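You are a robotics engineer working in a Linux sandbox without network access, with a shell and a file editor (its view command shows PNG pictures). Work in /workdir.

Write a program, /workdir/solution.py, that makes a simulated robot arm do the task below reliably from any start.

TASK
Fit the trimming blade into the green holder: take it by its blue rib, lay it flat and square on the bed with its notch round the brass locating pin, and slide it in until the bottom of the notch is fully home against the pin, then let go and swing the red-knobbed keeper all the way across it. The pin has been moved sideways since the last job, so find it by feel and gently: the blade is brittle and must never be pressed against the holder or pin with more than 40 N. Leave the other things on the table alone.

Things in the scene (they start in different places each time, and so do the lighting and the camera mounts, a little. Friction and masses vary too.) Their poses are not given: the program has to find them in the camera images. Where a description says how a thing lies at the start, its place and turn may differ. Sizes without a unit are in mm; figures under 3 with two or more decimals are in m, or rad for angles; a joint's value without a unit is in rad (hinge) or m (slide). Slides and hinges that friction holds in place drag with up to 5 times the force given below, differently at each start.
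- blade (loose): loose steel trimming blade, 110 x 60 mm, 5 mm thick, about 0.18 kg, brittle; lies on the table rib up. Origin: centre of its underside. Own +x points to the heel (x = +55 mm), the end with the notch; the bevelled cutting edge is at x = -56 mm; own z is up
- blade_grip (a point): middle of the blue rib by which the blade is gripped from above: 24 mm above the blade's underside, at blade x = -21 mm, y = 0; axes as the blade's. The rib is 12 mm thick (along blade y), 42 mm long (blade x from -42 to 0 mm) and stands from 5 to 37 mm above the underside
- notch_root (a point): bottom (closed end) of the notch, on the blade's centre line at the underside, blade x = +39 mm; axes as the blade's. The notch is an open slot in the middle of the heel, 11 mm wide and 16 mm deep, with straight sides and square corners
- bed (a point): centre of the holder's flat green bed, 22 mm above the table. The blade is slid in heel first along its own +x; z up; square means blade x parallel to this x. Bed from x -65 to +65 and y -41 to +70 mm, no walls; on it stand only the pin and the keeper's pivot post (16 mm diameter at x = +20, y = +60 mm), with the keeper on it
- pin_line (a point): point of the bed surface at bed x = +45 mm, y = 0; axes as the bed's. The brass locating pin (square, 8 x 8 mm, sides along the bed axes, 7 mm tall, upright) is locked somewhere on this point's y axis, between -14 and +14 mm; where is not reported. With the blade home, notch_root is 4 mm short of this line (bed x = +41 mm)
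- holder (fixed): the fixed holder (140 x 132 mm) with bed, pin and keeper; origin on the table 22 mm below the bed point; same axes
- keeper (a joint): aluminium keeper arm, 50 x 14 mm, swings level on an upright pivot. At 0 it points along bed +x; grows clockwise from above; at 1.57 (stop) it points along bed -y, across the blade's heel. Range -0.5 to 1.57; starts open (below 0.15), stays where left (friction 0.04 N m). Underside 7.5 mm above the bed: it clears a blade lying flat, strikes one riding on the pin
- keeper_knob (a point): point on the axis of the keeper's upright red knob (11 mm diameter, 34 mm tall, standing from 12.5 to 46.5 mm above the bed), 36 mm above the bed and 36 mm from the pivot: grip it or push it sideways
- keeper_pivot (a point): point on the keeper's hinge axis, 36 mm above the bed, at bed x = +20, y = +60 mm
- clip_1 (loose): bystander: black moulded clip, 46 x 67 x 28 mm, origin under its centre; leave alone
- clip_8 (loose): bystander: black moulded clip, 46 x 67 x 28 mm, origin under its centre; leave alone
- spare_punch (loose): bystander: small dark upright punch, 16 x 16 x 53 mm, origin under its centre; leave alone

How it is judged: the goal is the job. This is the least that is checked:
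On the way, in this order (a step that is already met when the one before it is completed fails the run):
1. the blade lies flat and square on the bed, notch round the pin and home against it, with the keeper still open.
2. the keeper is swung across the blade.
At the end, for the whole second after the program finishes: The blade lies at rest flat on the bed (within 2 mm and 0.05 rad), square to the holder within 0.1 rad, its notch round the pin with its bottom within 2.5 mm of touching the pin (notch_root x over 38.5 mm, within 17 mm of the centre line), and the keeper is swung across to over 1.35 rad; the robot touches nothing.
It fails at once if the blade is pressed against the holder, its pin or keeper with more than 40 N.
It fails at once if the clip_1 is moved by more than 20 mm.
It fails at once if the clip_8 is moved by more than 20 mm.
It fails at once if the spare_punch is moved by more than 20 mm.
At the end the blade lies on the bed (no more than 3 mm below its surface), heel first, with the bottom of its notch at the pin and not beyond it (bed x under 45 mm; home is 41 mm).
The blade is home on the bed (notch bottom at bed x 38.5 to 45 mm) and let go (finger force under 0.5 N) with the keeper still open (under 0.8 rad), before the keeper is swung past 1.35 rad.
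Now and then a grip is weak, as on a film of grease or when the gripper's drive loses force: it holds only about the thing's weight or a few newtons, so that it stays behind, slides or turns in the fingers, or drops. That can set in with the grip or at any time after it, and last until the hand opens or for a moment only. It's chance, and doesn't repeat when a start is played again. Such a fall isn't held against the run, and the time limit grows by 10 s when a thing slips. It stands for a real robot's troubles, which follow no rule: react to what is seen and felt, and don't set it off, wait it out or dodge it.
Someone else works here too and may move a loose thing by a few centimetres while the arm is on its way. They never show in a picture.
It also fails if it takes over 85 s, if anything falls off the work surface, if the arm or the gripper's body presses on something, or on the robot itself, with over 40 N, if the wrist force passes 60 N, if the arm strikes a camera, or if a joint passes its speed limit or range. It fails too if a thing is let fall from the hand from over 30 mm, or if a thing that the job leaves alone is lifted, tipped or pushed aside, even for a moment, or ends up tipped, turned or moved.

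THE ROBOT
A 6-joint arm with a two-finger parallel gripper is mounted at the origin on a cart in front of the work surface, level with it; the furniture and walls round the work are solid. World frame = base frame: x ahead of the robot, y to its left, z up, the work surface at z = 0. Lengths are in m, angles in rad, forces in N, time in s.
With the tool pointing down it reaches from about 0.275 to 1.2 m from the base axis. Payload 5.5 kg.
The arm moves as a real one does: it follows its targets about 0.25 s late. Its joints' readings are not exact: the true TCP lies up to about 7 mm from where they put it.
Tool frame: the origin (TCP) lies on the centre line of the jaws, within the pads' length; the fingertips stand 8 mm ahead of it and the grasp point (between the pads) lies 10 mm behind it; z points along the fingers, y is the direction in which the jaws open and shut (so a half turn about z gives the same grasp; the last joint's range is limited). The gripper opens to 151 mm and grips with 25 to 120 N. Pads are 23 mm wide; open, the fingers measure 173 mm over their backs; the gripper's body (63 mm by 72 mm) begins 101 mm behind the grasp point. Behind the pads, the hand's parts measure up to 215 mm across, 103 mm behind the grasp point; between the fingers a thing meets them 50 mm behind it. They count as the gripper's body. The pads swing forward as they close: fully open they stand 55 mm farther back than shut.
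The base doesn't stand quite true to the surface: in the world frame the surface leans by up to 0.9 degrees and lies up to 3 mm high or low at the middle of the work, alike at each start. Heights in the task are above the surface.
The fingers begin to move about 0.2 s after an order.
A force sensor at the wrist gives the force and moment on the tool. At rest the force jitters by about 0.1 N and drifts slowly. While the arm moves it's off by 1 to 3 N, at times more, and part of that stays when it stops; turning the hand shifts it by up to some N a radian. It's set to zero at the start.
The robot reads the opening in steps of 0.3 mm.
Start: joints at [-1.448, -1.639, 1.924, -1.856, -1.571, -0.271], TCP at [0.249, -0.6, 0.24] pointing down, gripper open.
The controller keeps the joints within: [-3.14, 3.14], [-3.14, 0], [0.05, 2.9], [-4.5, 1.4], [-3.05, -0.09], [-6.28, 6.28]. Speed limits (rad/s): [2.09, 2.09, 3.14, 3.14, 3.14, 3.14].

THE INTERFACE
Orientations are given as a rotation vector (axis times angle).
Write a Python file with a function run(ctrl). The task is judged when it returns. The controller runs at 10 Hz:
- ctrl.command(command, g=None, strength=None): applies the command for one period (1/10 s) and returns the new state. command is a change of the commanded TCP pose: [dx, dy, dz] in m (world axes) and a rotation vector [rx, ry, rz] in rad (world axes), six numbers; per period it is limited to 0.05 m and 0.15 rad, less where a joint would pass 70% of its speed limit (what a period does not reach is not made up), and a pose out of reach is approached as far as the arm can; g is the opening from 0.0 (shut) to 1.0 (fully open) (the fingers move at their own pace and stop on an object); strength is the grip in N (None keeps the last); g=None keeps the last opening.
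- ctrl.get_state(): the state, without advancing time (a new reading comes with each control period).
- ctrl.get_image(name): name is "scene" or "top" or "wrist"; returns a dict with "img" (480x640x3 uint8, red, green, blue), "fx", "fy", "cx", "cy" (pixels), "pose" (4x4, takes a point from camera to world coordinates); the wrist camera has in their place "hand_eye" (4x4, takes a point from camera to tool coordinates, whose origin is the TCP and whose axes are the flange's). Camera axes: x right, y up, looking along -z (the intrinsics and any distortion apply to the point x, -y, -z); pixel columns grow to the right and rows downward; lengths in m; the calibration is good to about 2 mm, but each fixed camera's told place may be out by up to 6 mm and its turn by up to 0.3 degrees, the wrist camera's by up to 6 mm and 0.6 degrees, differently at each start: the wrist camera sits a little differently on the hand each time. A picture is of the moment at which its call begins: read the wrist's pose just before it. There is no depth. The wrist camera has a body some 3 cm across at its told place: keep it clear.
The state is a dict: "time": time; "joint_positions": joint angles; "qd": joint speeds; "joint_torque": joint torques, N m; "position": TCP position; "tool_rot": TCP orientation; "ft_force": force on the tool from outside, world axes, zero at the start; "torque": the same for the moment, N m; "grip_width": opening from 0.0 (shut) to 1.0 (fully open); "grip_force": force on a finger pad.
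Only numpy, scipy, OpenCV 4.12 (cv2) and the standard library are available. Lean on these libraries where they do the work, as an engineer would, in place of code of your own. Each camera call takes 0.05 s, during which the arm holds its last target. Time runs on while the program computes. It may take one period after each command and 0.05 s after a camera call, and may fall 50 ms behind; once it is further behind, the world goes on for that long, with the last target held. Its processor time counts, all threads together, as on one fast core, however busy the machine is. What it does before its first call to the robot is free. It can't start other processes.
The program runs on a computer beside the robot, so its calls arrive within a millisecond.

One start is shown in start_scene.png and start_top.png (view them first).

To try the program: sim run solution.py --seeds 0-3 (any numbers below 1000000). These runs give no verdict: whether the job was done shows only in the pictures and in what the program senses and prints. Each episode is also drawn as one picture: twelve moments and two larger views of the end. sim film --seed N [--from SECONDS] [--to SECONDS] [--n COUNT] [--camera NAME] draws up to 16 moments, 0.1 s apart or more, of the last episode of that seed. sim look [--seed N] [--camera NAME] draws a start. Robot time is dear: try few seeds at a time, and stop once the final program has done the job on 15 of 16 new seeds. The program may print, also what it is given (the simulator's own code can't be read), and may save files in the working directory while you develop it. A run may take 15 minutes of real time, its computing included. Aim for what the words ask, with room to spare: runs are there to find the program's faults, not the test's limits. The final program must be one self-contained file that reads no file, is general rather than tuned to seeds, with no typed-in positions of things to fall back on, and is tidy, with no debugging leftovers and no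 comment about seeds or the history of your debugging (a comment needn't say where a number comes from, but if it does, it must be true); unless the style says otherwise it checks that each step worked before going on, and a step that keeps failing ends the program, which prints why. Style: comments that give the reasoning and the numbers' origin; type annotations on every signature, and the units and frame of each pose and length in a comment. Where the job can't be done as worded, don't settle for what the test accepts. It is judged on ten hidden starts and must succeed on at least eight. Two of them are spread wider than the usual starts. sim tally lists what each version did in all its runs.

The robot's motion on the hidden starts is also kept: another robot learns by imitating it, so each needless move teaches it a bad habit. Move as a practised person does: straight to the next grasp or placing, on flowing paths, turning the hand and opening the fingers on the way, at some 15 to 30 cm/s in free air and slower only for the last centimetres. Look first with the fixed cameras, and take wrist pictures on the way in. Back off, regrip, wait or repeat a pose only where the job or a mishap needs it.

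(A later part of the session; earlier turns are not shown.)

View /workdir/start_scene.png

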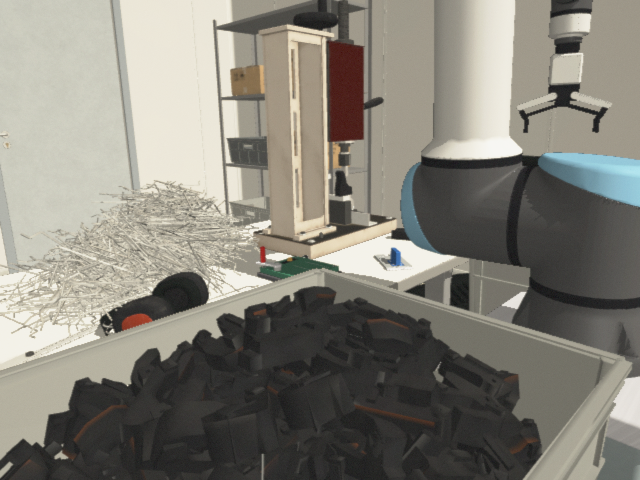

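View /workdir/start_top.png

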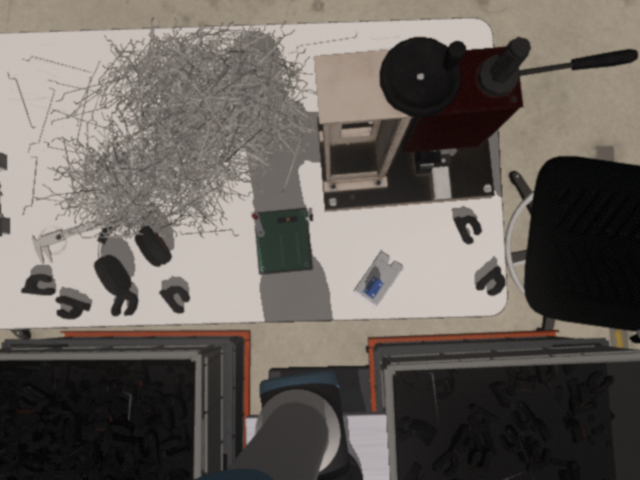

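```bash
cd /workdir && sed -n 1,560p solution.py
```

```bash
cd /workdir && sed -n 560,1100p solution.py
```

```bash
cd /workdir && cat dev/mk.py dev/go.sh dev/sum.py dev/show.py; sim tally
```

```text
"""Fit the trimming blade into the green holder and swing the keeper across it.

The top camera finds blade and holder. On the way in, the wrist camera refines both by fitting
their known shapes to the edges in the picture. The blade is held with its heel towards that
camera, so notch and pin appear in the same picture and calibration errors cancel. The picture
only aims: the bed, the pin and the keeper's stop are each found by feel, at a creep.

Units are m, rad, N and s unless a comment says mm. A pose is a 4x4 matrix that takes points from
the named thing's frame to the world (base) frame, unless a comment names another frame.
"""
from __future__ import annotations

import itertools
from dataclasses import dataclass, field
from typing import Any, Callable, Iterable, Iterator, NamedTuple, Sequence

import cv2
import numpy as np
from scipy.ndimage import maximum_filter1d
from scipy.optimize import least_squares
from scipy.spatial.transform import Rotation

cv2.setNumThreads(1)  # all threads' time is charged, so a thread pool only adds overhead

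Array = np.ndarray
Vector = Sequence[float] | Array
MM = 1e-3
PERIOD = 0.1  # s, of the controller


class Failure(Exception):
    """A step cannot be done; the program ends and prints why."""


class Mishap(Exception):
    """A step went wrong in a way that letting go and gripping afresh can put right."""


# ------------------------------------------------------------------------------------------ poses

def make_pose(position: Vector = (0, 0, 0), rotvec: Vector = (0, 0, 0)) -> Array:
    """Pose from a position (m) and a rotation vector (rad), both in the parent frame."""
    pose = np.eye(4)
    pose[:3, :3] = cv2.Rodrigues(np.array(rotvec, float))[0]
    pose[:3, 3] = position
    return pose


def apply(pose: Array, points: Vector) -> Array:
    """Points (m) taken from the pose's own frame to its parent frame."""
    return np.asarray(points) @ pose[:3, :3].T + pose[:3, 3]


def relative(frame: Array, pose: Array) -> Array:
    """The pose expressed in another frame; both are given in the same parent frame."""
    return np.linalg.inv(frame) @ pose


def yaw_of(pose: Array) -> float:
    """Heading (rad) of the pose's x axis about the parent's z."""
    return float(np.arctan2(pose[1, 0], pose[0, 0]))


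def tilt_of(pose: Array) -> float:
    """Angle (rad) between the pose's z axis and the parent's."""
    return float(np.arccos(np.clip(pose[2, 2], -1, 1)))


def wrap(angle: float) -> float:
    """The same angle (rad) within +-pi."""
    return (angle + np.pi) % (2 * np.pi) - np.pi


# The work surface as the arm's readings see it (world frame). The task says that it is alike at each
# start; height and lean are a compromise between fingertip touches and wrist views from all round.
SURFACE = make_pose((0.48, 0, 3 * MM), (0.008, -0.003, 0))
DOWN = make_pose(rotvec=(np.pi, 0, 0))  # tool pointing down, its x along the parent's x


def levelled(pose: Array) -> Array:
    """The pose turned about its own origin to lie parallel to the work surface."""
    local = relative(SURFACE, pose)
    return SURFACE @ make_pose(local[:3, 3], (0, 0, yaw_of(local)))


def is_level(pose: Array) -> bool:
    """Whether a pose is parallel to the work surface, as far as a picture can tell (0.07 rad)."""
    return tilt_of(relative(SURFACE, pose)) < 0.07


# ----------------------------------------------------------------------------------------- shapes

# Weights on red, green and blue that respond to one colour and not to grey.
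RED = np.array([1.0, -1.0, 0.0])
GREEN = np.array([-0.5, 1.0, -0.5])
BLUE = np.array([-0.3, -0.7, 1.0])
BRASS = np.array([0.7, 0.3, -1.0])
DARK = np.full(3, -1 / 3)  # responds to darkness instead
STEEL = np.zeros(3)  # has no colour of its own and may be lighter or darker than the table


class Solid(NamedTuple):
    """A convex piece of a thing."""
    corners: Array  # m, in the thing's frame
    colour: Array  # weights whose response falls on crossing the piece's outline outwards


def box(x: Vector, y: Vector, z: Vector, colour: Array = STEEL) -> Solid:
    """Box from its extents in mm, in the thing's frame."""
    return Solid(np.array(list(itertools.product(x, y, z))) * MM, colour)


def screw(x: float, y: float) -> Solid:
    """One of the flush screw heads, at (x, y) mm in the bed frame."""
    angles = np.linspace(0, 2 * np.pi, 10, endpoint=False)
    return Solid(np.c_[x + 4.6 * np.cos(angles), y + 4.6 * np.sin(angles), 0 * angles] * MM, -GREEN)


# Sizes are the task's; the rib's foot, the pin's slot and the screws were measured in wrist pictures.
# Plate and bed are given by their top faces: their sides are in shade and show no sure outline.
PLATE = [Solid(np.array([(x, y, z) for x, z in ((-56, 1), (-49, 5), (39, 5)) for y in (-30, 30)]) * MM, STEEL),
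         box((30, 55), (5.5, 30), (5,)), box((30, 55), (-30, -5.5), (5,))]  # either side of the notch
RIB = [box((-42, 0), (-14, 14), (7,), BLUE),
       box((-41.5, -0.5), (-6, 6), (7, 36.6), BLUE)]  # a little short, for its rounded edges
BLADE = PLATE + RIB
BED = [box((-65, 65), (-41, 70), (0,), GREEN), box((39, 51), (-22, 22), (0,), -GREEN),
       *(screw(x, y) for x in (-58, 58) for y in (-34.5, 63.5))]
UNDERSIDE = box((-56, 55), (-30, 30), (0,)).corners  # blade frame
NOTCH_ROOT = np.array([39, 0, 0]) * MM  # blade frame
BED_HEIGHT = 22 * MM  # above the table
HOME_X = 41 * MM  # bed x of the notch root when it touches the pin
MOUTH_X = HOME_X - 16 * MM  # bed x of the notch root when the heel draws level with the pin
PIN_RANGE = 14 * MM  # the pin is within this of the bed's centre line
PIVOT = np.array([20, 60]) * MM  # bed x, y
KNOB_ARM = 36 * MM  # from the pivot to the knob
KEEPER_STOP = 1.57
FULL_OPENING = 151 * MM
TIP_AHEAD = 8 * MM  # tool z of the shut fingertips
PAD_CENTRE = np.array([0, 0, -10]) * MM  # tool frame


def pads(opening: float) -> list[Solid]:
    """The two fingertips (tool frame) at an opening in m; their taper was measured in pictures."""
    half = opening / 2 / MM
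    # Links of 80 mm give the stated 55 mm of retreat at full opening.
    tip = TIP_AHEAD / MM - 80 + np.sqrt(80 ** 2 - half ** 2)
    section = [(half, tip), (half + 8.5, tip), (half, tip - 30), (half + 12, tip - 30)]
    return [Solid(np.array([(x, side * y, z) for x in (-12, 12) for y, z in section]) * MM, DARK)
            for side in (-1, 1)]


def links(opening: float) -> list[Solid]:
    """Boxes (tool frame) round the links behind the pads, for the small openings used here (m)."""
    half = opening / 2 / MM
    return [box((-14, 14), (side * (half + inner), side * (half + outer)), (front, -110))
            for side in (-1, 1) for inner, outer, front in ((2, 20, -28), (20, 38, -35))]


def placed(shape: Sequence[Solid], pose: Array) -> list[Array]:
    """World corners (m) of each piece of a shape at a pose."""
    return [apply(pose, solid.corners) for solid in shape]


# ----------------------------------------------------------------------------------------- vision

@dataclass
class View:
    """One picture and the camera that took it."""
    image: Array  # red, green, blue as floats from 0 to 255
    focal: Array  # pixels
    centre: Array  # pixels
    pose: Array  # camera to world
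    black: float  # level below which a pixel belongs to a black thing
    blockers: list[Array] = field(default_factory=list)  # world corners (m) of pieces in the way

    @classmethod
    def of(cls, shot: dict[str, Any], pose: Array) -> View:
        """View from what the controller returns and the camera's pose."""
        # The brightest part of any picture is the white table, which shows the light's tint.
        white = np.percentile(shot["img"][::8, ::8], 90, axis=(0, 1)) + 1
        image = cv2.transform(shot["img"].astype(np.float32), np.diag(white.mean() / white))
        return cls(image, np.array([shot["fx"], shot["fy"]]), np.array([shot["cx"], shot["cy"]]),
                   pose, 0.27 * white.mean())

    def project(self, points: Array) -> Array:
        """Pixels (column, row) of world points (m)."""
        local = (points - self.pose[:3, 3]) @ self.pose[:3, :3]
        return self.centre + self.focal * local[..., :2] / local[..., 2:] * (-1, 1)

    def contains(self, pixels: Array) -> Array:
        """Which pixels lie in the picture, with room round them to measure an edge."""
        return np.all((pixels > 3) & (pixels < np.array(self.image.shape[1::-1]) - 4), axis=-1)

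    def sample(self, pixels: Array) -> Array:
        """Colours at a two-dimensional array of pixels; black outside the picture."""
        return cv2.remap(self.image, pixels.astype(np.float32), None, cv2.INTER_LINEAR)

    def plan(self, frame: Array, radius: float, step: float) -> tuple[Array, Array]:
        """The frame's xy plane seen from above, out to a radius at a step (m).

        Returns the colours and each cell's position (m, in that frame); x runs along the columns.
        """
        ticks = np.arange(-round(radius / step), round(radius / step) + 1) * step
        cells = np.stack(np.meshgrid(ticks, ticks, [0.0]), axis=-1)[:, :, 0]
        return self.sample(self.project(apply(frame, cells))), cells


class Hull:
    """The outline of a convex piece in a picture; all lengths in pixels."""

    def __init__(self, view: View, corners: Array) -> None:
        pixels = view.project(corners)
        self.start = cv2.convexHull(pixels.astype(np.float32), returnPoints=False)[:, 0]
        self.end = np.roll(self.start, -1)
        sides = pixels[self.end] - pixels[self.start]
        self.lengths = np.linalg.norm(sides, axis=1)
        self.normals = sides[:, ::-1] * (1, -1) / self.lengths[:, None]
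        self.offsets = np.sum(self.normals * pixels[self.start], axis=1)

    def covers(self, pixels: Array, margin: float = 0.0) -> Array:
        """Which pixels lie inside the outline grown by the margin."""
        return (pixels @ self.normals.T - self.offsets).max(axis=1) < margin


class Outline(NamedTuple):
    """Points along the part of a shape's outline that should show in a picture."""
    points: Array  # m, in the shape's frame
    normals: Array  # outward unit vectors in the picture
    colours: Array
    share: float  # of the whole outline; the rest is blocked or out of the picture


def outline(view: View, shape: Sequence[Solid], pose: Array) -> Outline:
    """The outline of a shape at a pose, with a point about every third pixel."""
    hulls = [Hull(view, corners) for corners in placed(shape, pose)]
    pieces = []
    for solid, hull in zip(shape, hulls):
        counts = np.clip(np.round(hull.lengths / 3), 1, 30).astype(int)
        side = np.repeat(np.arange(len(counts)), counts)
        along = np.concatenate([(np.arange(n) + 0.5) / n for n in counts])[:, None]
        points = solid.corners[hull.start[side]] * (1 - along) + solid.corners[hull.end[side]] * along
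        just_outside = view.project(apply(pose, points)) + hull.normals[side]
        outer = np.ones(len(points), bool)
        for other, other_hull in zip(shape, hulls):
            # Pieces of one colour merge, and the rib hides the steel behind it.
            if other is not solid and (solid.colour is STEEL or other.colour is solid.colour):
                outer &= ~other_hull.covers(just_outside)
        pieces.append(np.c_[points, hull.normals[side], np.tile(solid.colour, (len(side), 1))][outer])
    points, normals, colours = np.split(np.vstack(pieces), [3, 5], axis=1)
    pixels = view.project(apply(pose, points))
    seen = view.contains(pixels)
    for corners in view.blockers:
        seen &= ~Hull(view, corners).covers(pixels, margin=3)
    return Outline(points[seen], normals[seen], colours[seen], float(seen.mean()))


def find_edges(view: View, pixels: Array, normals: Array, colours: Array,
               reach: float) -> tuple[Array, Array]:
    """Distance (pixels) along each normal to the likeliest edge within reach, and whether there is one."""
    offsets = np.arange(-reach - 1, reach + 1.25, 0.5)
    profile = view.sample(pixels[:, None] + offsets[:, None] * normals[:, None])
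    drop = profile[:, :-2] - profile[:, 2:]
    strength = np.where(colours.any(axis=1)[:, None],
                        np.einsum("nmc,nc->nm", drop, colours), np.abs(drop.mean(axis=2)))
    before, here, after, offsets = strength[:, :-2], strength[:, 1:-1], strength[:, 2:], offsets[2:-2]
    peak = (here > before) & (here >= after) & (here > 4)  # grey levels; less is mostly noise
    merit = peak * np.sqrt(np.abs(here)) * np.exp(-(offsets / reach) ** 2)
    best = np.arange(len(pixels)), merit.argmax(axis=1)
    bend = np.minimum(before[best] - 2 * here[best] + after[best], -1e-6)  # parabola through the peak
    return offsets[best[1]] + 0.25 * (before[best] - after[best]) / bend, peak[best]


class Fit(NamedTuple):
    """Where a shape was seen."""
    pose: Array
    quality: float  # share of the visible outline that lies within a pixel of an edge


# How firmly a fit is tied to its first guess: pixels of miss per m (x, y, z) and per rad (about them).
ON_PLANE = np.array([1, 1, 1e4, 1e3, 1e3, 0.1])  # the top camera is too far off to tell height
RESTING = np.array([1, 1, 2e3, 1e3, 1e3, 0.1])  # on a surface whose height is known to a millimetre or two
LEVEL = np.array([1, 1, 100, 1e3, 1e3, 0.1])
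FREE = np.array([1, 1, 50, 10, 10, 0.1])
PROPPED = np.array([1, 1, 500, 40, 40, 0.1])  # averages a slanting blade's pose over several pictures
HELD = np.array([1, 1, 50, 1e3, 30, 0.1])  # the pads let a blade pitch but not roll
UNTURNED = np.array([100, 100, 100, 1e4, 1e4, 1e4])
POOR_FIT, FAIR_FIT, GOOD_FIT = 0.3, 0.45, 0.7  # qualities; even a true fit loses some to shadows


def fit(view: View, shape: Sequence[Solid], guess: Array, ties: Array, reaches: Vector) -> Fit:
    """Pull a shape's outline onto the picture's edges, in rounds of shrinking reach (pixels)."""
    change, quality = np.zeros(6), 0.0
    for reach in reaches:
        pose = guess @ make_pose(change[:3], change[3:])
        points, normals, colours, share = outline(view, shape, pose)
        if share < 0.25:
            return Fit(guess, 0.0)
        pixels = view.project(apply(pose, points))
        shifts, found = find_edges(view, pixels, normals, colours, reach)
        edges = pixels + shifts[:, None] * normals

        def misses(trial: Array) -> Array:
            moved = view.project(apply(guess @ make_pose(trial[:3], trial[3:]), points))
            return np.sum((moved - edges) * normals, axis=1)

        def residuals(trial: Array) -> Array:
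            # The arc tangent caps the pull of false edges such as shadows.
            return np.r_[found * reach / 4 * np.arctan(misses(trial) * 4 / reach), ties * trial]

        change = least_squares(residuals, change, method="lm", x_scale=[MM] * 3 + [0.02] * 3,
                               ftol=1e-3, max_nfev=60).x
        # What runs under a black thing is no miss; but a small part fits anywhere, so it counts for less.
        covered = ~found & (view.sample(pixels[None])[0].max(axis=1) < view.black)
        matched = found & (np.abs(misses(change)) < 1)
        quality = float(matched.mean() / max(1 - covered.mean(), 0.5 / share))
    return Fit(guess @ make_pose(change[:3], change[3:]), quality)


def best_of(fits: Iterable[Fit]) -> Fit:
    """The fit that explains most of its outline."""
    return max(fits, key=lambda found: found.quality)


def colourfulness(image: Array, colour: Array) -> Array:
    """Response to a colour relative to brightness, so that shadows matter little."""
    return (image @ colour / (image.max(axis=2) + 40)).astype(np.float32)  # 40 damps noise in the dark


def find_patch(view: View, frame: Array, radius: float, step: float, colour: Array,
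               least: float) -> Array | None:
    """Points (m, in the frame) of the most strongly coloured patch in the frame's xy plane, if any.

    It is sought out to a radius at a step (m), and its colourfulness must reach `least`.
    """
    image, cells = view.plan(frame, radius, step)
    strength = cv2.GaussianBlur(colourfulness(image, colour), None, 1.0)
    strength[np.linalg.norm(apply(frame, cells)[..., :2], axis=2) < 0.3] = 0  # the arm's own blue caps
    if strength.max() < least:
        return None
    _, labels = cv2.connectedComponents((strength > 0.5 * strength.max()).astype(np.uint8))
    return cells[labels == labels.flat[strength.argmax()]]


def edge_field(grey: Array) -> Array:
    """Edge directions as doubled angles: steps and thin lines count alike, and clutter cancels."""
    gx, gy = cv2.Sobel(grey, -1, 1, 0, scale=1 / 8), cv2.Sobel(grey, -1, 0, 1, scale=1 / 8)
    doubled = np.dstack([gx * gx - gy * gy, 2 * gx * gy]) / (gx * gx + gy * gy + 4)[..., None]
    return cv2.GaussianBlur(doubled, None, 0.7)


PLAN_STEP = 2 * MM  # about one pixel of the top camera
TEMPLATE_RADIUS = 34  # cells; takes in the blade's corners, 63 mm from its origin


def blade_template(yaw: float) -> Array:
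    """The plate's edge directions and the rib's foot, seen from above at a yaw (rad) about its origin."""
    size, zoom = 2 * TEMPLATE_RADIUS + 1, 4
    masks = []
    for shape in (PLATE, RIB):
        canvas = np.zeros((size * zoom, size * zoom), np.float32)
        for corners in placed(shape, make_pose(rotvec=(0, 0, yaw))):
            pixels = np.round((corners[:, :2] / PLAN_STEP + size / 2) * zoom - 0.5).astype(np.int32)
            cv2.fillConvexPoly(canvas, cv2.convexHull(pixels), 1.0)
        masks.append(cv2.resize(canvas, (size, size), interpolation=cv2.INTER_AREA))
    return np.dstack([edge_field(6 * masks[0]), 0.4 * masks[1]])  # weighed so that neither swamps the other


TEMPLATES = {yaw: blade_template(yaw) for yaw in np.radians(np.arange(-180, 180, 6))}


def match_blade(view: View, frame: Array) -> list[Array]:
    """The likeliest poses, best first, of a blade flat in the frame's xy plane with its rib near the origin."""
    rib_offset, play = 10, 7  # cells: from the rib's middle to the blade's origin; doubt in the rib's place
    radius = rib_offset + play + TEMPLATE_RADIUS
    image, _ = view.plan(frame @ make_pose((0, 0, 5 * MM)), radius * PLAN_STEP, PLAN_STEP)
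    # The rims of black things would drown the steel's faint edges.
    clear = cv2.erode((image.max(axis=2) > view.black).astype(np.float32), np.ones((5, 5)))
    features = np.dstack([edge_field(image.mean(axis=2)) * clear[..., None], colourfulness(image, BLUE)])
    size, scores, poses = 2 * (play + TEMPLATE_RADIUS) + 1, [], []
    for yaw, template in TEMPLATES.items():
        column, row = np.round(rib_offset * (1 + np.array([np.cos(yaw), np.sin(yaw)]))).astype(int)
        window = features[row:row + size, column:column + size]
        _, score, _, cell = cv2.minMaxLoc(cv2.matchTemplate(window, template, cv2.TM_CCORR))
        origin = (np.add(cell, (column, row)) - rib_offset - play) * PLAN_STEP
        scores.append(score)
        poses.append(frame @ make_pose((*origin, 0), (0, 0, yaw)))
    peaks = np.flatnonzero(scores == maximum_filter1d(scores, 9, mode="wrap"))
    return [poses[index] for index in sorted(peaks, key=lambda index: -scores[index])[:4]]


def find_blade(view: View, near: Array, radius: float, ties: Array) -> Fit:
    """Search the xy plane of `near`, out to a radius (m): the blue gives the place, the steel the turn."""
    best = Fit(near, 0.0)
    rib = find_patch(view, near @ make_pose((0, 0, 17 * MM)), radius, 2 * PLAN_STEP, BLUE, 0.08)
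    if rib is not None:
        for guess in match_blade(view, near @ make_pose(rib.mean(axis=0))):
            if best.quality < GOOD_FIT:
                best = best_of([best, fit(view, BLADE, guess, ties, (6, 3, 2))])
    return best


def rib_front(view: View, blade: Array) -> float:
    """Blade x (m) at which the blue is seen to end towards the heel; infinite if none shows."""
    blue = find_patch(view, blade @ make_pose((0, 0, 7 * MM)), 25 * MM, 0.5 * MM, BLUE, 0.08)
    return np.inf if blue is None else float(blue[:, 0].max())


def find_bed(view: View, radius: float) -> Fit:
    """Search the table out to a radius (m) for the green bed; the red knob tells which way it faces."""
    plane = SURFACE @ make_pose((0, 0, BED_HEIGHT))
    green = find_patch(view, plane, radius, PLAN_STEP, GREEN, 0.08)
    fits = [Fit(plane, 0.0)]
    if green is not None:
        centre, _, degrees = cv2.minAreaRect(green[:, :2].astype(np.float32))
        for turn in np.radians(degrees + np.array([0, 90, 180, 270])):
            guess = plane @ make_pose((*centre, 0), (0, 0, turn)) @ make_pose(-BED[0].corners.mean(axis=0))
            if find_keeper(view, guess) is not None:
                fits.append(fit(view, BED, guess, ON_PLANE, (6, 3, 2)))
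    return best_of(fits)


def find_pin(view: View, bed: Array) -> float | None:
    """Bed y (m) of the brass pin, if all of its top shows."""
    step = 0.4 * MM
    brass = find_patch(view, bed @ make_pose((45 * MM, 0, 6 * MM)), PIN_RANGE + 7 * MM, step, BRASS, 0.3)
    if brass is None or abs(brass[:, 0].mean()) > 3 * MM or not 7 * MM < np.ptp(brass[:, 1]) < 11 * MM:
        return None
    return float(brass[:, 1].mean())


def find_keeper(view: View, bed: Array) -> float | None:
    """The keeper's angle (rad), if its red knob shows at the right distance from the pivot."""
    middle = 30 * MM  # height of the knob's middle, onto which its outline's centre falls
    red = find_patch(view, bed @ make_pose((*PIVOT, middle)), KNOB_ARM + 25 * MM, MM, RED, 0.15)
    if red is None:
        return None
    x, y, _ = red.mean(axis=0)
    return float(np.arctan2(-y, x)) if abs(np.hypot(x, y) - KNOB_ARM) < 8 * MM else None


# -------------------------------------------------------------------------------------------- arm

TRAVEL = 0.26  # m/s in free air
CLIMB = 0.20  # m/s up and down
BRAKING = 0.7  # m/s^2; the acceleration allowed is half as much again, so that braking can keep up
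LEVER = 0.18  # m/rad: weighs turning against travel, and keeps it under 0.15 rad a period
LAG = 0.24  # s by which the arm trails a steadily moving target


def ramp(error: Array, velocity: Array, top_speed: float) -> Array:
    """Next velocity (m/s) on the way to removing an error (m), braking in time to stop on the spot."""
    distance = np.linalg.norm(error) + 1e-9
    stoppable = BRAKING * PERIOD * (np.sqrt(0.25 + 2 * distance / (BRAKING * PERIOD ** 2)) - 0.5)
    change = error / distance * min(top_speed, stoppable, distance / PERIOD) - velocity
    return velocity + change * min(1.0, 1.5 * BRAKING * PERIOD / (np.linalg.norm(change) + 1e-9))


class Arm:
    """Moves the tool one period at a time; velocity carries over, so moves flow into each other.

    The tool is steered in six coordinates: its world position (m), and the lean about world x and y
    and the yaw (rad), each times LEVER. Yaw is not wrapped, so the wrist never winds up.
    """

    def __init__(self, ctrl: Any) -> None:
        self.ctrl = ctrl
        self.state: dict[str, Any] = ctrl.get_state()
        self.heading = yaw_of(self.pose)  # rad; goals are reached at the yaw nearest to this
        self.target = self.coordinates(self.pose)
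        self.velocity = np.zeros(6)
        self.jaws = self.opening  # m, the opening ordered
        self.force_zero = np.zeros(3)

    @property
    def pose(self) -> Array:
        """Measured pose of the tool."""
        return make_pose(self.state["position"], self.state["tool_rot"])

    @property
    def opening(self) -> float:
        """Measured opening (m)."""
        return self.state["grip_width"] * FULL_OPENING

    @property
    def force(self) -> Array:
        """Force on the tool since the last tare (N, world axes)."""
        return self.state["ft_force"] - self.force_zero

    @property
    def lead(self) -> Array:
        """Target position less measured position (m, world axes)."""
        return self.target[:3] - self.state["position"]

    def tare(self) -> None:
        """Take the present force as zero; the reading shifts as the arm moves and turns."""
        self.force_zero = np.array(self.state["ft_force"])

    def periods(self, seconds: float, doing: str) -> Iterator[int]:
        """Counts the periods of a step, and raises Failure if it takes longer than it may."""
        deadline = self.state["time"] + seconds
        for count in itertools.count():
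            if self.state["time"] > deadline:
                raise Failure(f"took over {seconds:g} s {doing}")
            yield count

    def coordinates(self, pose: Array) -> Array:
        """Steering coordinates of a tool pose."""
        yaw = self.heading + wrap(yaw_of(pose) - self.heading)
        lean = pose[:3, :3] @ (make_pose(rotvec=(0, 0, yaw)) @ DOWN)[:3, :3].T
        return np.r_[pose[:3, 3], LEVER * Rotation.from_matrix(lean).as_rotvec()[:2], LEVER * yaw]

    def aside(self, goal: Array) -> float:
        """How far (m) the target still is from being straight above a tool pose, turning included."""
        return float(np.linalg.norm(np.delete(self.coordinates(goal) - self.target, 2)))

    def aimed_at(self, goal: Array) -> bool:
        """Whether the target has arrived at a tool pose, though the tool may still be following."""
        return bool(np.linalg.norm(self.coordinates(goal) - self.target) < 0.5 * MM)

    def distance(self, goal: Array) -> float:
        """How far (m) the tool really is from a pose, turning included."""
        error = relative(goal, self.pose)
        return float(np.hypot(np.linalg.norm(error[:3, 3]),
                              LEVER * Rotation.from_matrix(error[:3, :3]).magnitude()))

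    def step(self, change: Array) -> None:
        """Change the target coordinates over one period."""
        old, new = (Rotation.from_rotvec([*turn[:2], 0]) * Rotation.from_euler("z", turn[2])
                    for turn in (self.target[3:] / LEVER, (self.target + change)[3:] / LEVER))
        self.target, self.velocity = self.target + change, change / PERIOD
        self.state = self.ctrl.command(np.r_[change[:3], (new * old.inv()).as_rotvec()],
                                       self.jaws / FULL_OPENING, GRIP)

    def steer(self, goal: Array, height: float = 0.0, speed: float = TRAVEL, climb: float = CLIMB) -> None:
        """One period's move towards a height (m) above a tool pose, at up to these speeds (m/s)."""
        error = self.coordinates(goal) - self.target
        error[2] += height
        velocity = np.zeros(6)
        for axes, top_speed in (([0, 1, 3, 4, 5], speed), ([2], climb)):
            velocity[axes] = ramp(error[axes], self.velocity[axes], top_speed)
        self.step(velocity * PERIOD)

    def swoop(self, goal: Array, ceiling: float, floor: float = 0.0, climb: float = CLIMB) -> None:
        """One period's move up, over and down a steep funnel to a tool pose.

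        It travels at `ceiling` above that pose and comes down as far as `floor` above it (m).
        """
        height = max(min(5 * (self.aside(goal) - 2 * MM), ceiling), floor)
        # Travel may start 15 mm short of the height: that much is gained as it gathers way.
        clear = self.target[2] > goal[2, 3] + height - 15 * MM
        self.steer(goal, height, TRAVEL if clear else 0.0, climb)

    def brake(self) -> None:
        """One period of coming to rest: smoothly, except that a descent stops at once."""
        if self.lead[2] < -2 * MM:
            self.ease()
        else:
            self.steer(self.pose, speed=0.0, climb=0.0)

    def shift(self, offset: Array) -> None:
```

```text
    def shift(self, offset: Array) -> None:
        """Shift the target position (m, world axes) over one period."""
        self.step(np.r_[offset, 0, 0, 0])

    def creep(self, direction: Array, lead: float) -> Array:
        """A period's shift (m, world axes) along a unit direction that keeps to a lead (m).

        The servo yields like a spring of some 15 N/mm, so a short lead bounds the force of a contact.
        """
        stride = lead * PERIOD / LAG
        return direction * np.clip(lead + stride - self.lead @ direction, 0, stride)

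    def ease(self, back: Vector = (0, 0, 0)) -> None:
        """Unload a contact: draw the target back to the tool, and by `back` (m, world axes) beyond."""
        self.shift(np.asarray(back) - self.lead)
        self.velocity[:] = 0


# -------------------------------------------------------------------------------------------- job

OPEN = 34 * MM  # 11 mm clear of either side of the rib
GRIP = 40.0  # N
# Tool pose in the blade frame: towards the rib's heel end, which is nearest the blade's centre of
# mass, with the fingertips 7 mm above the rib's foot and the camera over the heel.
GRASP = make_pose((-15 * MM, 0, 22 * MM)) @ DOWN
HOVER = 70 * MM  # above the grasp: the fingertips clear the punch (53 mm) and the knob (68.5 mm)
CARRY_HEIGHT = 75 * MM  # of the blade's underside above the table, to clear the same
START_X = MOUTH_X - 4 * MM  # bed x of the notch root as the blade is laid down
LOOK_EVERY = 3  # periods; no oftener, as each picture holds the target for 0.05 s
BUMP = 12.0  # N: well over the sensor's error in motion, so something is in the way
TRIES = 5


def pitch_of(in_hand: Array) -> float:
    """How far (rad) a blade's heel droops, from its pose in the tool frame."""
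    return float(np.arcsin(in_hand[2, 0]))


def pitched(in_hand: Array, angle: float) -> Array:
    """A blade's pose in the tool frame after its heel has risen by an angle (rad) about the pads."""
    return make_pose(PAD_CENTRE, (0, angle, 0)) @ make_pose(-PAD_CENTRE) @ in_hand


class Job:
    """What is known about the scene, and the steps that do the job."""

    def __init__(self, ctrl: Any) -> None:
        self.ctrl = ctrl
        self.arm = Arm(ctrl)
        view = self.top_view()
        bed, blade = find_bed(view, 0.42), find_blade(view, SURFACE, 0.42, ON_PLANE)
        if bed.quality < POOR_FIT:
            raise Failure("the top camera does not show the green holder with its red knob")
        if blade.quality == 0:  # even a poor fit is a place to take the wrist camera to
            raise Failure("the top camera does not show the blade's blue rib")
        self.bed, self.blade = bed.pose, blade.pose  # poses as last seen
        self.pin_y: float | None = None  # m, bed frame
        self.keeper_angles = [find_keeper(view, self.bed)]  # rad, as seen since it was last pushed
        self.in_hand = np.linalg.inv(GRASP)  # the held blade's pose in the tool frame
        self.as_gripped = self.in_hand  # the same, just after the fingers shut
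        self.front_as_gripped = 0.0  # m, blade frame: what rib_front gave then
        self.slipped = False  # since then
        self.pad_offsets: list[Array] = []  # m, tool frame: where the pads seem to be, less where they are

    @property
    def keeper(self) -> float:
        """The keeper's angle (rad); the median of three outvotes a picture with the knob half hidden."""
        if not self.keeper_angles:
            raise Failure("the keeper's knob is not to be seen")
        return float(np.median(self.keeper_angles[-3:]))

    # ---- looking

    def top_view(self) -> View:
        """A picture from the top camera."""
        shot = self.ctrl.get_image("top")
        return View.of(shot, shot["pose"])

    def wrist_view(self, calibrate: bool = False) -> View:
        """A picture from the wrist camera, whose told place is corrected by where the pads appear."""
        tool, opening = self.arm.pose, self.arm.opening
        shot = self.ctrl.get_image("wrist")
        view = View.of(shot, tool @ shot["hand_eye"])
        if calibrate and abs(opening - OPEN) < MM and len(self.pad_offsets) < 5:
            seen = fit(view, pads(opening), tool, UNTURNED, (16, 6, 2))
            offset = relative(tool, seen.pose)[:3, 3]
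            if seen.quality > FAIR_FIT and np.linalg.norm(offset) < 12 * MM:  # the most it can be out
                self.pad_offsets.append(offset)
        if self.pad_offsets:
            view.pose = tool @ make_pose(-np.median(self.pad_offsets, axis=0)) @ shot["hand_eye"]
        view.blockers = placed(pads(opening) + links(opening), tool)
        return view

    def follow_blade(self, view: View, usual: float) -> float:
        """Update the pose of the resting blade; returns the fit's quality, or 0 if the blade is not seen.

        If the fit is clearly worse than the `usual` quality, someone may have moved the blade.
        """
        if outline(view, BLADE, self.blade).share < 0.6:  # still behind the hand
            return 0.0
        ties = RESTING if is_level(self.blade) else PROPPED
        seen = fit(view, BLADE, self.blade, ties, (8, 4, 2))
        if seen.quality < min(GOOD_FIT, usual - 0.1):
            found = find_blade(view, self.blade, 0.12, ties)
            # Only a clearly better fit may send the hand round to a very different turn.
            turned = abs(yaw_of(relative(self.blade, found.pose))) > 0.5
            if found.quality > (max(seen.quality, FAIR_FIT) + 0.12 if turned else seen.quality):
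                seen = found
        if seen.quality < FAIR_FIT:
            return 0.0
        self.blade = levelled(seen.pose) if is_level(self.blade) else seen.pose
        return seen.quality

    def survey_blade(self, view: View) -> bool:
        """Find how the blade lies once out of the hand: on the bed, on the table, or propped between."""
        places = [self.blade_over(plane) for plane in (self.bed, SURFACE)]
        flats = [fit(view, BLADE, place, RESTING, (8, 4, 2)) for place in places]
        seen = best_of(flats)
        if seen.quality < 0.8:
            flats += [find_blade(view, place, 0.18, RESTING) for place in places]
            seen = best_of(flats)
            loose = best_of(fit(view, BLADE, guess, FREE, (16, 8, 4, 2, 2))
                            for guess in (self.blade, *(flat.pose for flat in flats[2:])))
            if loose.quality > seen.quality + 0.08 and not is_level(loose.pose):
                seen = loose
        if seen.quality < FAIR_FIT:
            return False
        self.blade = levelled(seen.pose) if is_level(seen.pose) else seen.pose
        return True

    def blade_over(self, plane: Array) -> Array:
        """The blade's last pose, put down flat on a frame's xy plane."""
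        local = relative(plane, self.blade)
        return plane @ make_pose((*local[:2, 3], 0), (0, 0, yaw_of(local)))

    def see_held_blade(self, view: View) -> None:
        """Update the blade's pose in the hand, and note whether it has slipped."""
        tool = self.arm.pose
        # Any slide or pitch shifts the rib in the picture, and shadows do not disturb its blue.
        self.slipped |= abs(rib_front(view, tool @ self.as_gripped) - self.front_as_gripped) > 1.8 * MM
        if self.slipped:
            seen = best_of(fit(view, BLADE, tool @ pitched(self.in_hand, angle), HELD, (16, 8, 4, 2))
                           for angle in (0, -0.25, -0.5))
        else:
            seen = fit(view, BLADE, tool @ self.as_gripped, LEVEL, (3, 2))
        if seen.quality > FAIR_FIT:
            self.in_hand = relative(tool, seen.pose)
        self.blade = tool @ self.in_hand

    def see_holder(self, view: View) -> bool:
        """Update the bed's pose, the pin's place and the keeper's angle; False if the bed is not seen."""
        view.blockers += placed(BLADE, self.blade)
        seen = fit(view, BED, self.bed, LEVEL, (3, 2))
        if seen.quality < 0.6:  # the top camera and the arm can disagree by two centimetres
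            seen = best_of([seen, fit(view, BED, self.bed, LEVEL, (30, 15, 6, 2))])
        if seen.quality < POOR_FIT:
            return False
        self.bed = levelled(seen.pose)
        pin_y, keeper = find_pin(view, self.bed), find_keeper(view, self.bed)
        self.pin_y = self.pin_y if pin_y is None else pin_y
        self.keeper_angles += [] if keeper is None else [keeper]
        return True

    def feel_grip(self) -> None:
        """Carry the blade's pose along with the hand and note a weak grip; raises Mishap if it is gone."""
        if self.arm.opening < 6 * MM:  # half the rib's thickness
            raise Mishap("the blade is not between the fingers")
        self.blade = self.arm.pose @ self.in_hand
        self.slipped |= self.arm.state["grip_force"] < GRIP / 4

    def find_blade_again(self) -> None:
        """Find the blade after a mishap: from here, or else from high over the place where it was lost."""
        view = self.wrist_view()
        if not self.survey_blade(view):
            # From a little behind the grasp, the fingers do not hide the blade.
            self.move_to(self.blade_over(SURFACE) @ make_pose((-0.04, 0, 2 * HOVER)) @ GRASP)
            view = self.wrist_view()
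            if not self.survey_blade(view):
                raise Failure("the blade is not to be seen any more")
        if np.linalg.norm(relative(self.bed, self.blade)[:2, 3]) < 0.1:
            self.see_holder(view)

    def lies_in_line(self) -> bool:
        """Whether the blade, as last seen, lies flat and square on the bed with its notch facing the pin."""
        local = relative(self.bed, self.blade)
        x, y, z = apply(local, NOTCH_ROOT)
        miss = abs(y) - PIN_RANGE if self.pin_y is None else abs(y - self.pin_y)
        return (abs(z) < 3 * MM and tilt_of(local) < 0.05 and abs(yaw_of(local)) < 0.05
                and miss < 3 * MM and START_X - 15 * MM < x < HOME_X + 2 * MM)

    def stayed_home(self) -> bool:
        """Check by eye a blade that was felt to be home; True unless a picture shows that it is not."""
        view = self.wrist_view()
        self.see_holder(view)
        seen = fit(view, BLADE, self.blade_over(self.bed), RESTING, (8, 4, 2))
        if seen.quality < GOOD_FIT:  # too much is hidden to overrule the feel
            return True
        self.blade = levelled(seen.pose)
        return self.lies_in_line() and apply(relative(self.bed, self.blade), NOTCH_ROOT)[0] > HOME_X - 1.5 * MM

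    # ---- the blade

    def pick(self) -> None:
        """Swoop down on the rib, following the blade in the wrist pictures, and grip it."""
        arm = self.arm
        arm.jaws = OPEN
        # Turn the short way, unless that leaves well over half a turn to make with the blade.
        arm.heading = arm.target[5] / LEVER + wrap(yaw_of(self.blade) - arm.target[5] / LEVER)
        if abs(arm.heading - yaw_of(self.bed)) > np.pi + 0.3:
            arm.heading = yaw_of(self.bed) + wrap(arm.heading - yaw_of(self.bed))
        arm.tare()
        # Of the last good picture. The hand stays high until there is one, unless it is already low.
        quality = 1.0 if arm.distance(self.blade @ GRASP) < HOVER else 0.0
        for count in arm.periods(12, "reaching for the blade"):
            goal = self.blade @ GRASP
            above = arm.pose[2, 3] - goal[2, 3]
            if (count + 1) % LOOK_EVERY == 0 and arm.aside(goal) < 0.15 and above > 20 * MM:
                quality = self.follow_blade(self.wrist_view(calibrate=True), quality or 1.0) or quality
                if not quality and arm.distance(make_pose((0, 0, HOVER)) @ goal) < 3 * MM:
                    raise Mishap("the blade is not where it was last seen")
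                goal = self.blade @ GRASP
            if arm.aimed_at(goal) and arm.distance(goal) < 6 * MM:  # the rest passes while the fingers start
                break
            if arm.force[2] > BUMP:
                arm.ease()
                self.withdraw(HOVER / 2)
                raise Mishap("the fingers came down on something")
            # Coming from afar, glide down at a slope that passes well over the bins.
            glide = np.clip(arm.target[2] - goal[2, 3], HOVER, HOVER + 0.3 * arm.aside(goal))
            arm.swoop(goal, glide, floor=0.0 if quality else HOVER)
        arm.jaws = 0.0
        for _ in range(8):  # twice the time that shutting takes
            arm.steer(goal)
            if arm.opening < 14 * MM and arm.state["grip_force"] > GRIP / 2:
                break
        # The pads have squared the rib up, so only its place in the hand is in doubt.
        tool, view = arm.pose, self.wrist_view()
        self.blade = fit(view, BLADE, tool @ np.linalg.inv(GRASP), RESTING, (8, 4, 2)).pose
        self.in_hand = self.as_gripped = relative(tool, self.blade)
        self.front_as_gripped, self.slipped = rib_front(view, self.blade), False
        self.feel_grip()
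        if self.slipped or arm.opening > 14 * MM:
            raise Mishap("the fingers have no firm grip on the rib")

    def tool_for(self, blade: Array) -> Array:
        """Tool pose, square to the table, that puts the held blade's notch where a blade pose has it.

        A blade that has pitched in the fingers is taken as it will lie once pressed flat again.
        """
        in_hand = pitched(self.in_hand, pitch_of(self.in_hand)) if self.slipped else self.in_hand
        tool = levelled(blade @ make_pose(rotvec=(0, 0, yaw_of(in_hand)))) @ DOWN
        tool[:3, 3] += apply(blade, NOTCH_ROOT) - apply(tool @ in_hand, NOTCH_ROOT)
        return tool

    def start_pose(self) -> Array:
        """Blade pose from which it is slid home: facing the pin, or the end of its range if it is unseen."""
        aim = -PIN_RANGE if self.pin_y is None else self.pin_y
        spare = 6 * MM if self.slipped else 0.0  # a slipping blade is not placed as exactly
        return self.bed @ make_pose(np.array([START_X - spare, aim, 0]) - NOTCH_ROOT)

    def carry(self) -> None:
        """Lift the blade, take it over to the holder and lay it on the bed, just short of the pin.

        If it slips while it is still over the place it came from, it goes back down there.
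        """
        arm, origin, start = self.arm, self.blade, self.arm.pose
        rise = CARRY_HEIGHT - relative(SURFACE, origin)[2, 3]
        while arm.target[2] < start[2, 3] + rise - 15 * MM and not self.slipped:
            arm.steer(start, rise)
            self.feel_grip()
        self.see_held_blade(self.wrist_view())
        if self.slipped and relative(origin, self.blade)[2, 3] < 8 * MM:
            raise Mishap("the grip was weak and the blade stayed behind")
        if self.slipped and is_level(origin):
            self.lay_down(lambda: origin, on_bed=False)
        else:
            arm.heading = yaw_of(self.bed)
            self.lay_down(self.start_pose, on_bed=True)
        if self.slipped:
            raise Mishap("the blade slipped in the fingers and was set down")

    def lay_down(self, place: Callable[[], Array], on_bed: bool) -> None:
        """Bring the held blade over a place, whose pose may be refined on the way, and touch down."""
        arm = self.arm
        seen = not on_bed
        arm.tare()
        for count in arm.periods(12, "carrying the blade"):
            self.feel_grip()
            near = arm.aside(self.tool_for(place())) < 0.1
            if (count + 1) % (LOOK_EVERY if near else 2 * LOOK_EVERY) == 0:
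                view = self.wrist_view()
                self.see_held_blade(view)
                if on_bed and near:
                    seen = self.see_holder(view) or seen
            goal = self.tool_for(place())
            margin = (6 if self.slipped else 1.2) * MM  # covers the pictures' error in the blade's height
            droop = max(-apply(relative(place(), goal @ self.in_hand), UNDERSIDE)[:, 2].min(), 0.0)
            ceiling = CARRY_HEIGHT - relative(SURFACE, place())[2, 3] + droop
            if seen and arm.aside(goal) < 2 * MM and arm.pose[2, 3] - goal[2, 3] < droop + margin + 1.5 * MM:
                break
            if arm.force[2] > BUMP:
                arm.ease()
                raise Mishap("the blade came down on something")
            arm.swoop(goal, ceiling, droop + margin if seen else ceiling, CLIMB / 3 if self.slipped else CLIMB)
        # Pressing a drooping blade flat turns it in the fingers, which takes more force.
        touch = BUMP if droop > 5 * MM else 2.5
        arm.tare()
        for _ in arm.periods(8, "feeling for the surface"):
            self.feel_grip()
            gap = arm.pose[2, 3] - goal[2, 3]
            if arm.force[2] > touch:
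                arm.shift(-0.7 * arm.lead)
                return
            if gap < -4 * MM:
                raise Mishap("the grip gave way as the blade touched down")
            arm.shift(arm.creep(-SURFACE[:3, 2], 0.9 * MM + 0.15 * max(gap - 3 * MM, 0)))

    def notch(self) -> Array:
        """Position (m, bed frame) of the held blade's notch root."""
        return apply(relative(self.bed, self.arm.pose @ self.in_hand), NOTCH_ROOT)

    def slide(self, lead: float, across: float, level: float) -> Array:
        """One period of sliding the blade on the bed; returns the force on it (N, bed axes).

        It creeps forward with a lead and shifts sideways by `across` (both m), bearing on the bed
        with about 2 N while keeping within 1 mm of the world height `level` (m).
        """
        arm, axes = self.arm, self.bed[:3, :3]
        # A fifth of the servo's compliance each period is as fast as its lag allows.
        rise = np.clip((arm.force @ axes[:, 2] - 2.0) * 0.013 * MM, -0.1 * MM, 0.2 * MM)
        rise = np.clip(arm.target[2] + rise, level - MM, level + MM) - arm.target[2]
        arm.shift(arm.creep(axes[:, 0], lead) + axes @ (0, across, rise))
        self.feel_grip()
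        return arm.force @ axes

    def slide_home(self) -> None:
        """Slide the blade forward until the bottom of its notch is felt against the pin."""
        arm = self.arm
        level = arm.pose[2, 3]
        force = np.zeros(3)
        for count in arm.periods(25, "sliding the blade home"):
            x, _, _ = self.notch()
            if count % (2 * LOOK_EVERY) == 0 and force[0] > -2.5 and x < HOME_X - 2 * MM:  # not while feeling
                view = self.wrist_view()
                self.see_held_blade(view)
                self.see_holder(view)
            if self.slipped:
                raise Mishap("the blade slipped in the fingers")
            x, y, _ = self.notch()
            if x > HOME_X + 3 * MM:
                raise Mishap("the pin was not felt at the bottom of the notch")
            if force[0] < -4.0:  # N: clear of the drag on the bed
                if x > HOME_X - 3 * MM:
                    arm.ease(back=-0.2 * MM * self.bed[:3, 0])  # what the fingers have yielded
                    return
                if abs(x - MOUTH_X) > 3 * MM:
                    arm.ease()
                    raise Mishap("the blade jammed on its way in")
                self.feel_for_pin(level)
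                force = np.zeros(3)
                continue
            if x < MOUTH_X - 1.5 * MM and self.pin_y is not None:
                across = 0.5 * (self.pin_y - y - arm.lead @ self.bed[:3, 1])
            else:  # give way to the sides of the notch
                across = 0.03 * MM * force[1]
            # Slow wherever the pin may be met: at the heel, and at the bottom of the notch.
            free = (HOME_X if x > MOUTH_X + 0.7 * MM else MOUTH_X) - x - 1.2 * MM
            force = self.slide(0.85 * MM + 0.5 * max(free, 0), np.clip(across, -MM, MM), level)

    def feel_for_pin(self, level: float) -> None:
        """With the heel bearing lightly on the pin, run it sideways until the notch slips over the pin."""
        arm, sideways = self.arm, self.bed[:3, 1]
        blocked_x, blocked_y, _ = self.notch()
        arm.ease()
        ends = [PIN_RANGE + 2 * MM, -PIN_RANGE - 2 * MM]  # bed y
        if self.pin_y is not None:  # the aim was only just off, so try close by first
            ends = [blocked_y + 4 * MM, blocked_y - 4 * MM, *ends]
        for end in ends:
            side = np.sign(end - self.notch()[1])
            for _ in arm.periods(9, "feeling for the pin"):
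                # At 5 mm/s the notch's 3 mm of play takes 0.6 s to pass the pin: time to creep 1 mm in.
                force = self.slide(0.5 * MM, side * 0.5 * MM, level)
                x, y, _ = self.notch()
                if np.linalg.norm(force) > 2 * BUMP:
                    arm.ease()
                    raise Mishap("the blade caught while feeling for the pin")
                if force[0] < -3.0:
                    blocked_x = x
                elif x > blocked_x + 0.6 * MM:
                    self.pin_y = y
                    arm.shift(-sideways * (arm.lead @ sideways))
                    return
                if side * (end - y) < 0:
                    break
        arm.ease()
        raise Mishap("the notch did not find the pin")

    def move_to(self, goal: Array) -> None:
        """Take the empty hand to a tool pose overhead, rising before it travels."""
        for _ in self.arm.periods(6, "moving clear"):
            self.arm.swoop(goal, 0.0)
            if self.arm.distance(goal) < 5 * MM:
                return

    def withdraw(self, height: float) -> None:
        """Rise by a height (m), straight up from the target."""
        self.move_to(make_pose(self.arm.lead + (0, 0, height)) @ self.arm.pose)

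    def release(self) -> None:
        """Let go of the blade."""
        arm = self.arm
        arm.jaws = OPEN
        for _ in arm.periods(3, "opening the fingers"):
            if arm.opening > OPEN - 12 * MM:
                return
            arm.brake()

    def fit_blade(self) -> None:
        """Get the blade home and let go, gripping it afresh wherever a mishap has left it."""
        for _ in range(TRIES):
            try:
                in_line = self.lies_in_line()
                self.pick()
                if in_line:
                    self.arm.ease()  # the shutting pads press the blade down
                else:
                    self.carry()
                self.slide_home()
                self.release()
                if self.stayed_home():
                    return
                raise Mishap("the blade is not home after letting go")
            except Mishap as mishap:
                print(f"{self.arm.state['time']:.1f} s: {mishap}")
                self.release()
                self.find_blade_again()
        raise Failure(f"the blade is not home after {TRIES} tries")

    # ---- the keeper

    def pusher(self, angle: float, gap: float = 0.0) -> Array:
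        """Tool pose with the back of a shut finger a gap (m) behind the knob at a keeper angle (rad).

        The hand turns with the keeper; pushing at a slant, the finger would lock on the knob by friction.
        """
        standoff = 16.5 * MM + gap  # a finger's thickness and the knob's radius
        tips = 26 * MM  # above the bed: clear of the keeper's arm, with 20 mm of the knob to push on
        keeper = self.bed @ make_pose((*PIVOT, 0), (0, 0, -angle))
        return keeper @ make_pose((KNOB_ARM, standoff, tips + TIP_AHEAD)) @ DOWN

    def swing_keeper(self) -> None:
        """Reach behind the knob and push it round with shut fingers until the stop is felt.

        Pushing leaves the knob free to follow its own arc, which a grip would not.
        """
        arm, angle = self.arm, self.keeper
        self.keeper_angles = []
        behind = self.pusher(angle, gap=6 * MM)
        over = 32 * MM  # puts the fingertips 11 mm above the knob and 21 mm above the rib
        arm.tare()
        for _ in arm.periods(6, "reaching behind the knob"):
            if arm.distance(behind) < 10 * MM:
                break
            if np.linalg.norm(arm.force) > BUMP:
                raise Mishap("the fingers met something on their way behind the knob")
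            if arm.target[2] > behind[2, 3] + over - 10 * MM:  # off the rib before the fingers start
                arm.jaws = 0.0
            arm.swoop(behind, over)
        last = KEEPER_STOP - 2 * MM / KNOB_ARM  # from here on it creeps
        for _ in arm.periods(6, "swinging the keeper"):
            if angle == last and arm.distance(self.pusher(last)) < 10 * MM:  # 2 mm at the knob
                break
            if np.linalg.norm(arm.force) > BUMP + 3:  # the hinge itself drags with up to 5.6 N
                raise Mishap("the keeper is blocked")
            arm.steer(self.pusher(angle))
            angle = min(angle + min(0.13, 0.04 + 0.5 * (last - angle)), last)
        stop = self.pusher(KEEPER_STOP)
        forward = stop[:3, 1]
        arm.tare()  # takes out the hinge's drag
        for _ in arm.periods(4, "feeling for the keeper's stop"):
            if -arm.force @ forward > 4.0 or relative(stop, arm.pose)[1, 3] > 5 * MM:
                return
            arm.shift(arm.creep(forward, 1.7 * MM))  # the finger itself yields sideways

    def close_keeper(self) -> None:
        """Swing the keeper across, withdraw, and check the finished job."""
        for _ in range(TRIES):
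            try:
                self.swing_keeper()
            except Mishap as mishap:
                print(f"{self.arm.state['time']:.1f} s: {mishap}")
            self.arm.ease(back=-3 * MM * self.arm.pose[:3, 1])  # off the knob before rising
            self.withdraw(HOVER)
            if not self.stayed_home():
                raise Failure("the blade moved while the keeper was swung")
            if self.keeper > KEEPER_STOP - 0.12:
                return
        raise Failure(f"the keeper stays at {self.keeper:.2f} rad")


def run(ctrl: Any) -> None:
    """Do the job, and print how it ended."""
    try:
        job = Job(ctrl)
        job.fit_blade()
        job.close_keeper()
    except Failure as failure:
        print(f"stopped: {failure}")
    else:
        notch_x = apply(relative(job.bed, job.blade), NOTCH_ROOT)[0]
        print(f"done: notch root at bed x = {notch_x / MM:.1f} mm, keeper at {job.keeper:.2f} rad")
```

```text
"""Build a logging copy of solution.py: dev/run.py (optionally with an injected fault appended)."""
import sys
t=open('/workdir/solution.py').read()
t+='''
import pickle,hashlib,time,traceback
_run=run
class _Spy:
    def __init__(s,c): s.c=c;s.log=[];s.ims=[];s.job=None;s.hook=None
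    def get_state(s): return s.c.get_state()
    def phase(s):
        import sys
        f=sys._getframe(2);n=[]
        while f:
            if isinstance(f.f_locals.get('self'),Job): n.append(f.f_code.co_name);s.job=f.f_locals['self']
            f=f.f_back
        return '/'.join(n[::-1][1:])
    def command(s,c,g=None,st=None):
        ph=s.phase()
        if s.hook: c,g,st=s.hook(s,ph,c,g,st)
        r=s.c.command(c,g,st);j=s.job
        s.log.append(dict(ph=ph,s=r,target=j.arm.target.copy(),g=g,zero=j.arm.force_zero.copy(),bed=j.bed,blade=j.blade,in_hand=j.in_hand,pin=j.pin_y,keeper=j.keeper if j.keeper_angles else None,nim=len(s.ims)));return r
    def get_image(s,n):
        st=s.c.get_state();r=s.c.get_image(n);s.ims.append(dict(name=n,s=st,c=r,fits=[],ph=s.phase()));return r
_fit=fit
HOOK=None
def run(ctrl):
    global fit
    spy=_Spy(ctrl);spy.hook=HOOK
    def fit(view,shape,guess,ties,reaches):
        r=_fit(view,shape,guess,ties,reaches)
        spy.ims[-1]['fits'].append(('blade' if shape is BLADE else 'bed' if shape is BED else 'pads',r.pose,r.quality,view.pose,list(view.blockers),tuple(reaches)));return r
    try: _run(spy)
    except BaseException:
        traceback.print_exc(); raise
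    finally:
        h=hashlib.md5(spy.ims[0]['c']['img'].tobytes()).hexdigest()[:6]
        j=spy.job
        print('HASH',h,'bed',np.round(apply(relative(j.bed,j.blade),NOTCH_ROOT)*1e3,1),'yaw',round(yaw_of(relative(j.bed,j.blade)),3),'pin',j.pin_y,'off',np.round(np.median(j.pad_offsets,axis=0)*1e3,1) if j.pad_offsets else None,len(j.pad_offsets))
        pickle.dump((spy.log,spy.ims),open(f'data/run_{h}.pkl','wb'))
'''
for f in sys.argv[1:]: t+=open(f).read()
open('/workdir/dev/run.py','w').write(t)
#!/bin/bash
cd /workdir; s=$1; shift; python3 dev/mk.py "$@"; sim run dev/run.py --seeds $s | tee log.txt
python3 - <<'P'
import re,os
for blk in re.split(r'(?m)^(?=seed \d+:)',open('log.txt').read()):
    m=re.match(r'seed (\d+):.*?HASH (\w+)',blk,flags=re.S)
    if m and os.path.exists(f'data/run_{m[2]}.pkl'): os.rename(f'data/run_{m[2]}.pkl',f'data/r{m[1]}.pkl')
P
import sys;sys.path[:0]=['dev','.']
from common import *
import solution as V
np.set_printoptions(precision=1,suppress=True,linewidth=220,floatmode='fixed')
for seed in sys.argv[1:]:
    log,ims=pickle.load(open(f'data/r{seed}.pkl','rb'))
    N=lambda e:V.apply(V.relative(e['bed'],tool(e['s'])@e['in_hand']),V.NOTCH_ROOT)*1e3
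    F=lambda e:(e['s']['ft_force']-e['zero'])@e['bed'][:3,:3]
    ph=[];
    for e in log:
        p=e['ph'].split('/')[-1] if 'slide' not in e['ph'] else ('feel' if 'feel' in e['ph'] else 'slide')
        if not ph or ph[-1][0]!=p: ph.append([p,e['s']['time'],0,e])
        ph[-1][2]=max(ph[-1][2],np.linalg.norm(F(e)));ph[-1][3]=e
    print(seed,' '.join(f"{p}@{t:.1f}({f:.0f}N)" for p,t,f,e in ph if p))
    print('    ',*[f"{p}:{N(e)}" for p,t,f,e in ph if p in('lay_down','slide','feel')],'inhand',V.relative(V.GRASP,np.linalg.inv(log[-1]['in_hand']))[:3,3]*1e3,'pin',log[-1]['pin'] and round(log[-1]['pin']*1e3,1),'maxgap',round(np.diff([e['s']['time'] for e in log]).max(),2))
import sys;sys.path[:0]=['dev','.']
from common import *
import solution as V
np.set_printoptions(precision=1,suppress=True,linewidth=220,floatmode='fixed')
log,ims=pickle.load(open(f'data/r{sys.argv[1]}.pkl','rb'))
t0,t1=(float(a) for a in sys.argv[2:4]) if len(sys.argv)>2 else (0,99)
n=0;pics=[]
def show(i):
    im=ims[i]
    if not t0<=im['s']['time']<=t1: return
    T=tool(im['s']);items=[];txt=''
    for k,p,q,vp,bl,re in im['fits']:
        if k=='pads': txt+=f" | pads {V.relative(T,p)[:3,3]*1e3} q{q:.2f}"
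        else:
            l=V.relative(V.SURFACE,p);txt+=f" | {k} {l[:3,3]*1e3} {np.degrees(R.from_matrix(l[:3,:3]).as_euler('ZYX'))} q{q:.2f}"
    print(f"  IMG{i}",txt)
    best={}
    for f in im['fits']:
        if f[0] not in best or f[2]>=best[f[0]][2]-.03: best[f[0]]=f
    view=V.View.of(im['c'],np.eye(4));pic=np.ascontiguousarray(im['c']['img'][...,::-1])
    for k,p,q,vp,bl,re in best.values():
        if k=='pads': continue
        view.pose=vp;view.blockers=bl
        pts=V.outline(view,V.BLADE if k=='blade' else V.BED,p)[0]
        for u in view.project(V.apply(p,pts)): cv2.circle(pic,tuple(np.round(u).astype(int)),0,(255,0,255),-1)
    cv2.putText(pic,f"{i} t={im['s']['time']:.1f}",(130,20),0,.6,(0,0,255),2);pics.append(pic[:360,120:520])
for e in log:
    while n<e['nim']: show(n);n+=1
    s=e['s']
    if not t0<=s['time']<=t1: continue
    T=tool(s);nt=V.apply(V.relative(e['bed'],T@e['in_hand']),V.NOTCH_ROOT)
    print(f"{s['time']:.2f} {e['ph'][-18:]:18s}",s['position']*1e3,f"{np.degrees(V.yaw_of(T)):.0f} lead",(e['target'][:3]-s['position'])*1e3,'F',(s['ft_force']-e['zero'])@e['bed'][:3,:3],f"w{s['grip_width']*151:.1f} {s['grip_force']:.0f}N",'n',nt*1e3,f"p{np.degrees(V.pitch_of(e['in_hand'])):.1f}",e['pin'] and round(e['pin']*1e3,1),e['keeper'] and round(e['keeper'],2))
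while n<len(ims): show(n);n+=1
if pics: sheet(pics,5)
version 1, dev/grab.py: 2 runs, on seeds 0-1; peak wrist force 0 N, highest fall 0 mm, largest shift of a thing to be left alone 0 mm
version 2, dev/grab.py: 140 runs, on seeds 0-139; peak wrist force 0 N, highest fall 0 mm, largest shift of a thing to be left alone 0 mm
version 3, dev/ex1.py: 1 runs, on seeds 1; peak wrist force 36 N, highest fall 0 mm, largest shift of a thing to be left alone 0 mm
version 4, dev/ex2.py: 2 runs, on seeds 4,7; peak wrist force 33 N, highest fall 0 mm, largest shift of a thing to be left alone 0 mm
version 5, dev/run.py: 1 runs, on seeds 1; peak wrist force 10 N, highest fall 0 mm, largest shift of a thing to be left alone 0 mm
version 6, dev/run.py: 1 runs, on seeds 1; peak wrist force 51 N, highest fall 0 mm, largest shift of a thing to be left alone 0 mm
version 7, dev/run.py: 2 runs, on seeds 1-2; peak wrist force 26 N, highest fall 0 mm, largest shift of a thing to be left alone 0 mm
version 8, dev/run.py: 4 runs, on seeds 3-6; peak wrist force 20 N, highest fall 0 mm, largest shift of a thing to be left alone 0 mm
version 9, dev/run.py: 3 runs, on seeds 8,14,27; peak wrist force 23 N, highest fall 0 mm, largest shift of a thing to be left alone 0 mm
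version 10, dev/run.py: 6 runs, on seeds 20,60,68,73,75,106; peak wrist force 69 N, highest fall 0 mm, largest shift of a thing to be left alone 0 mm
The program as it stands hasn't run.
```

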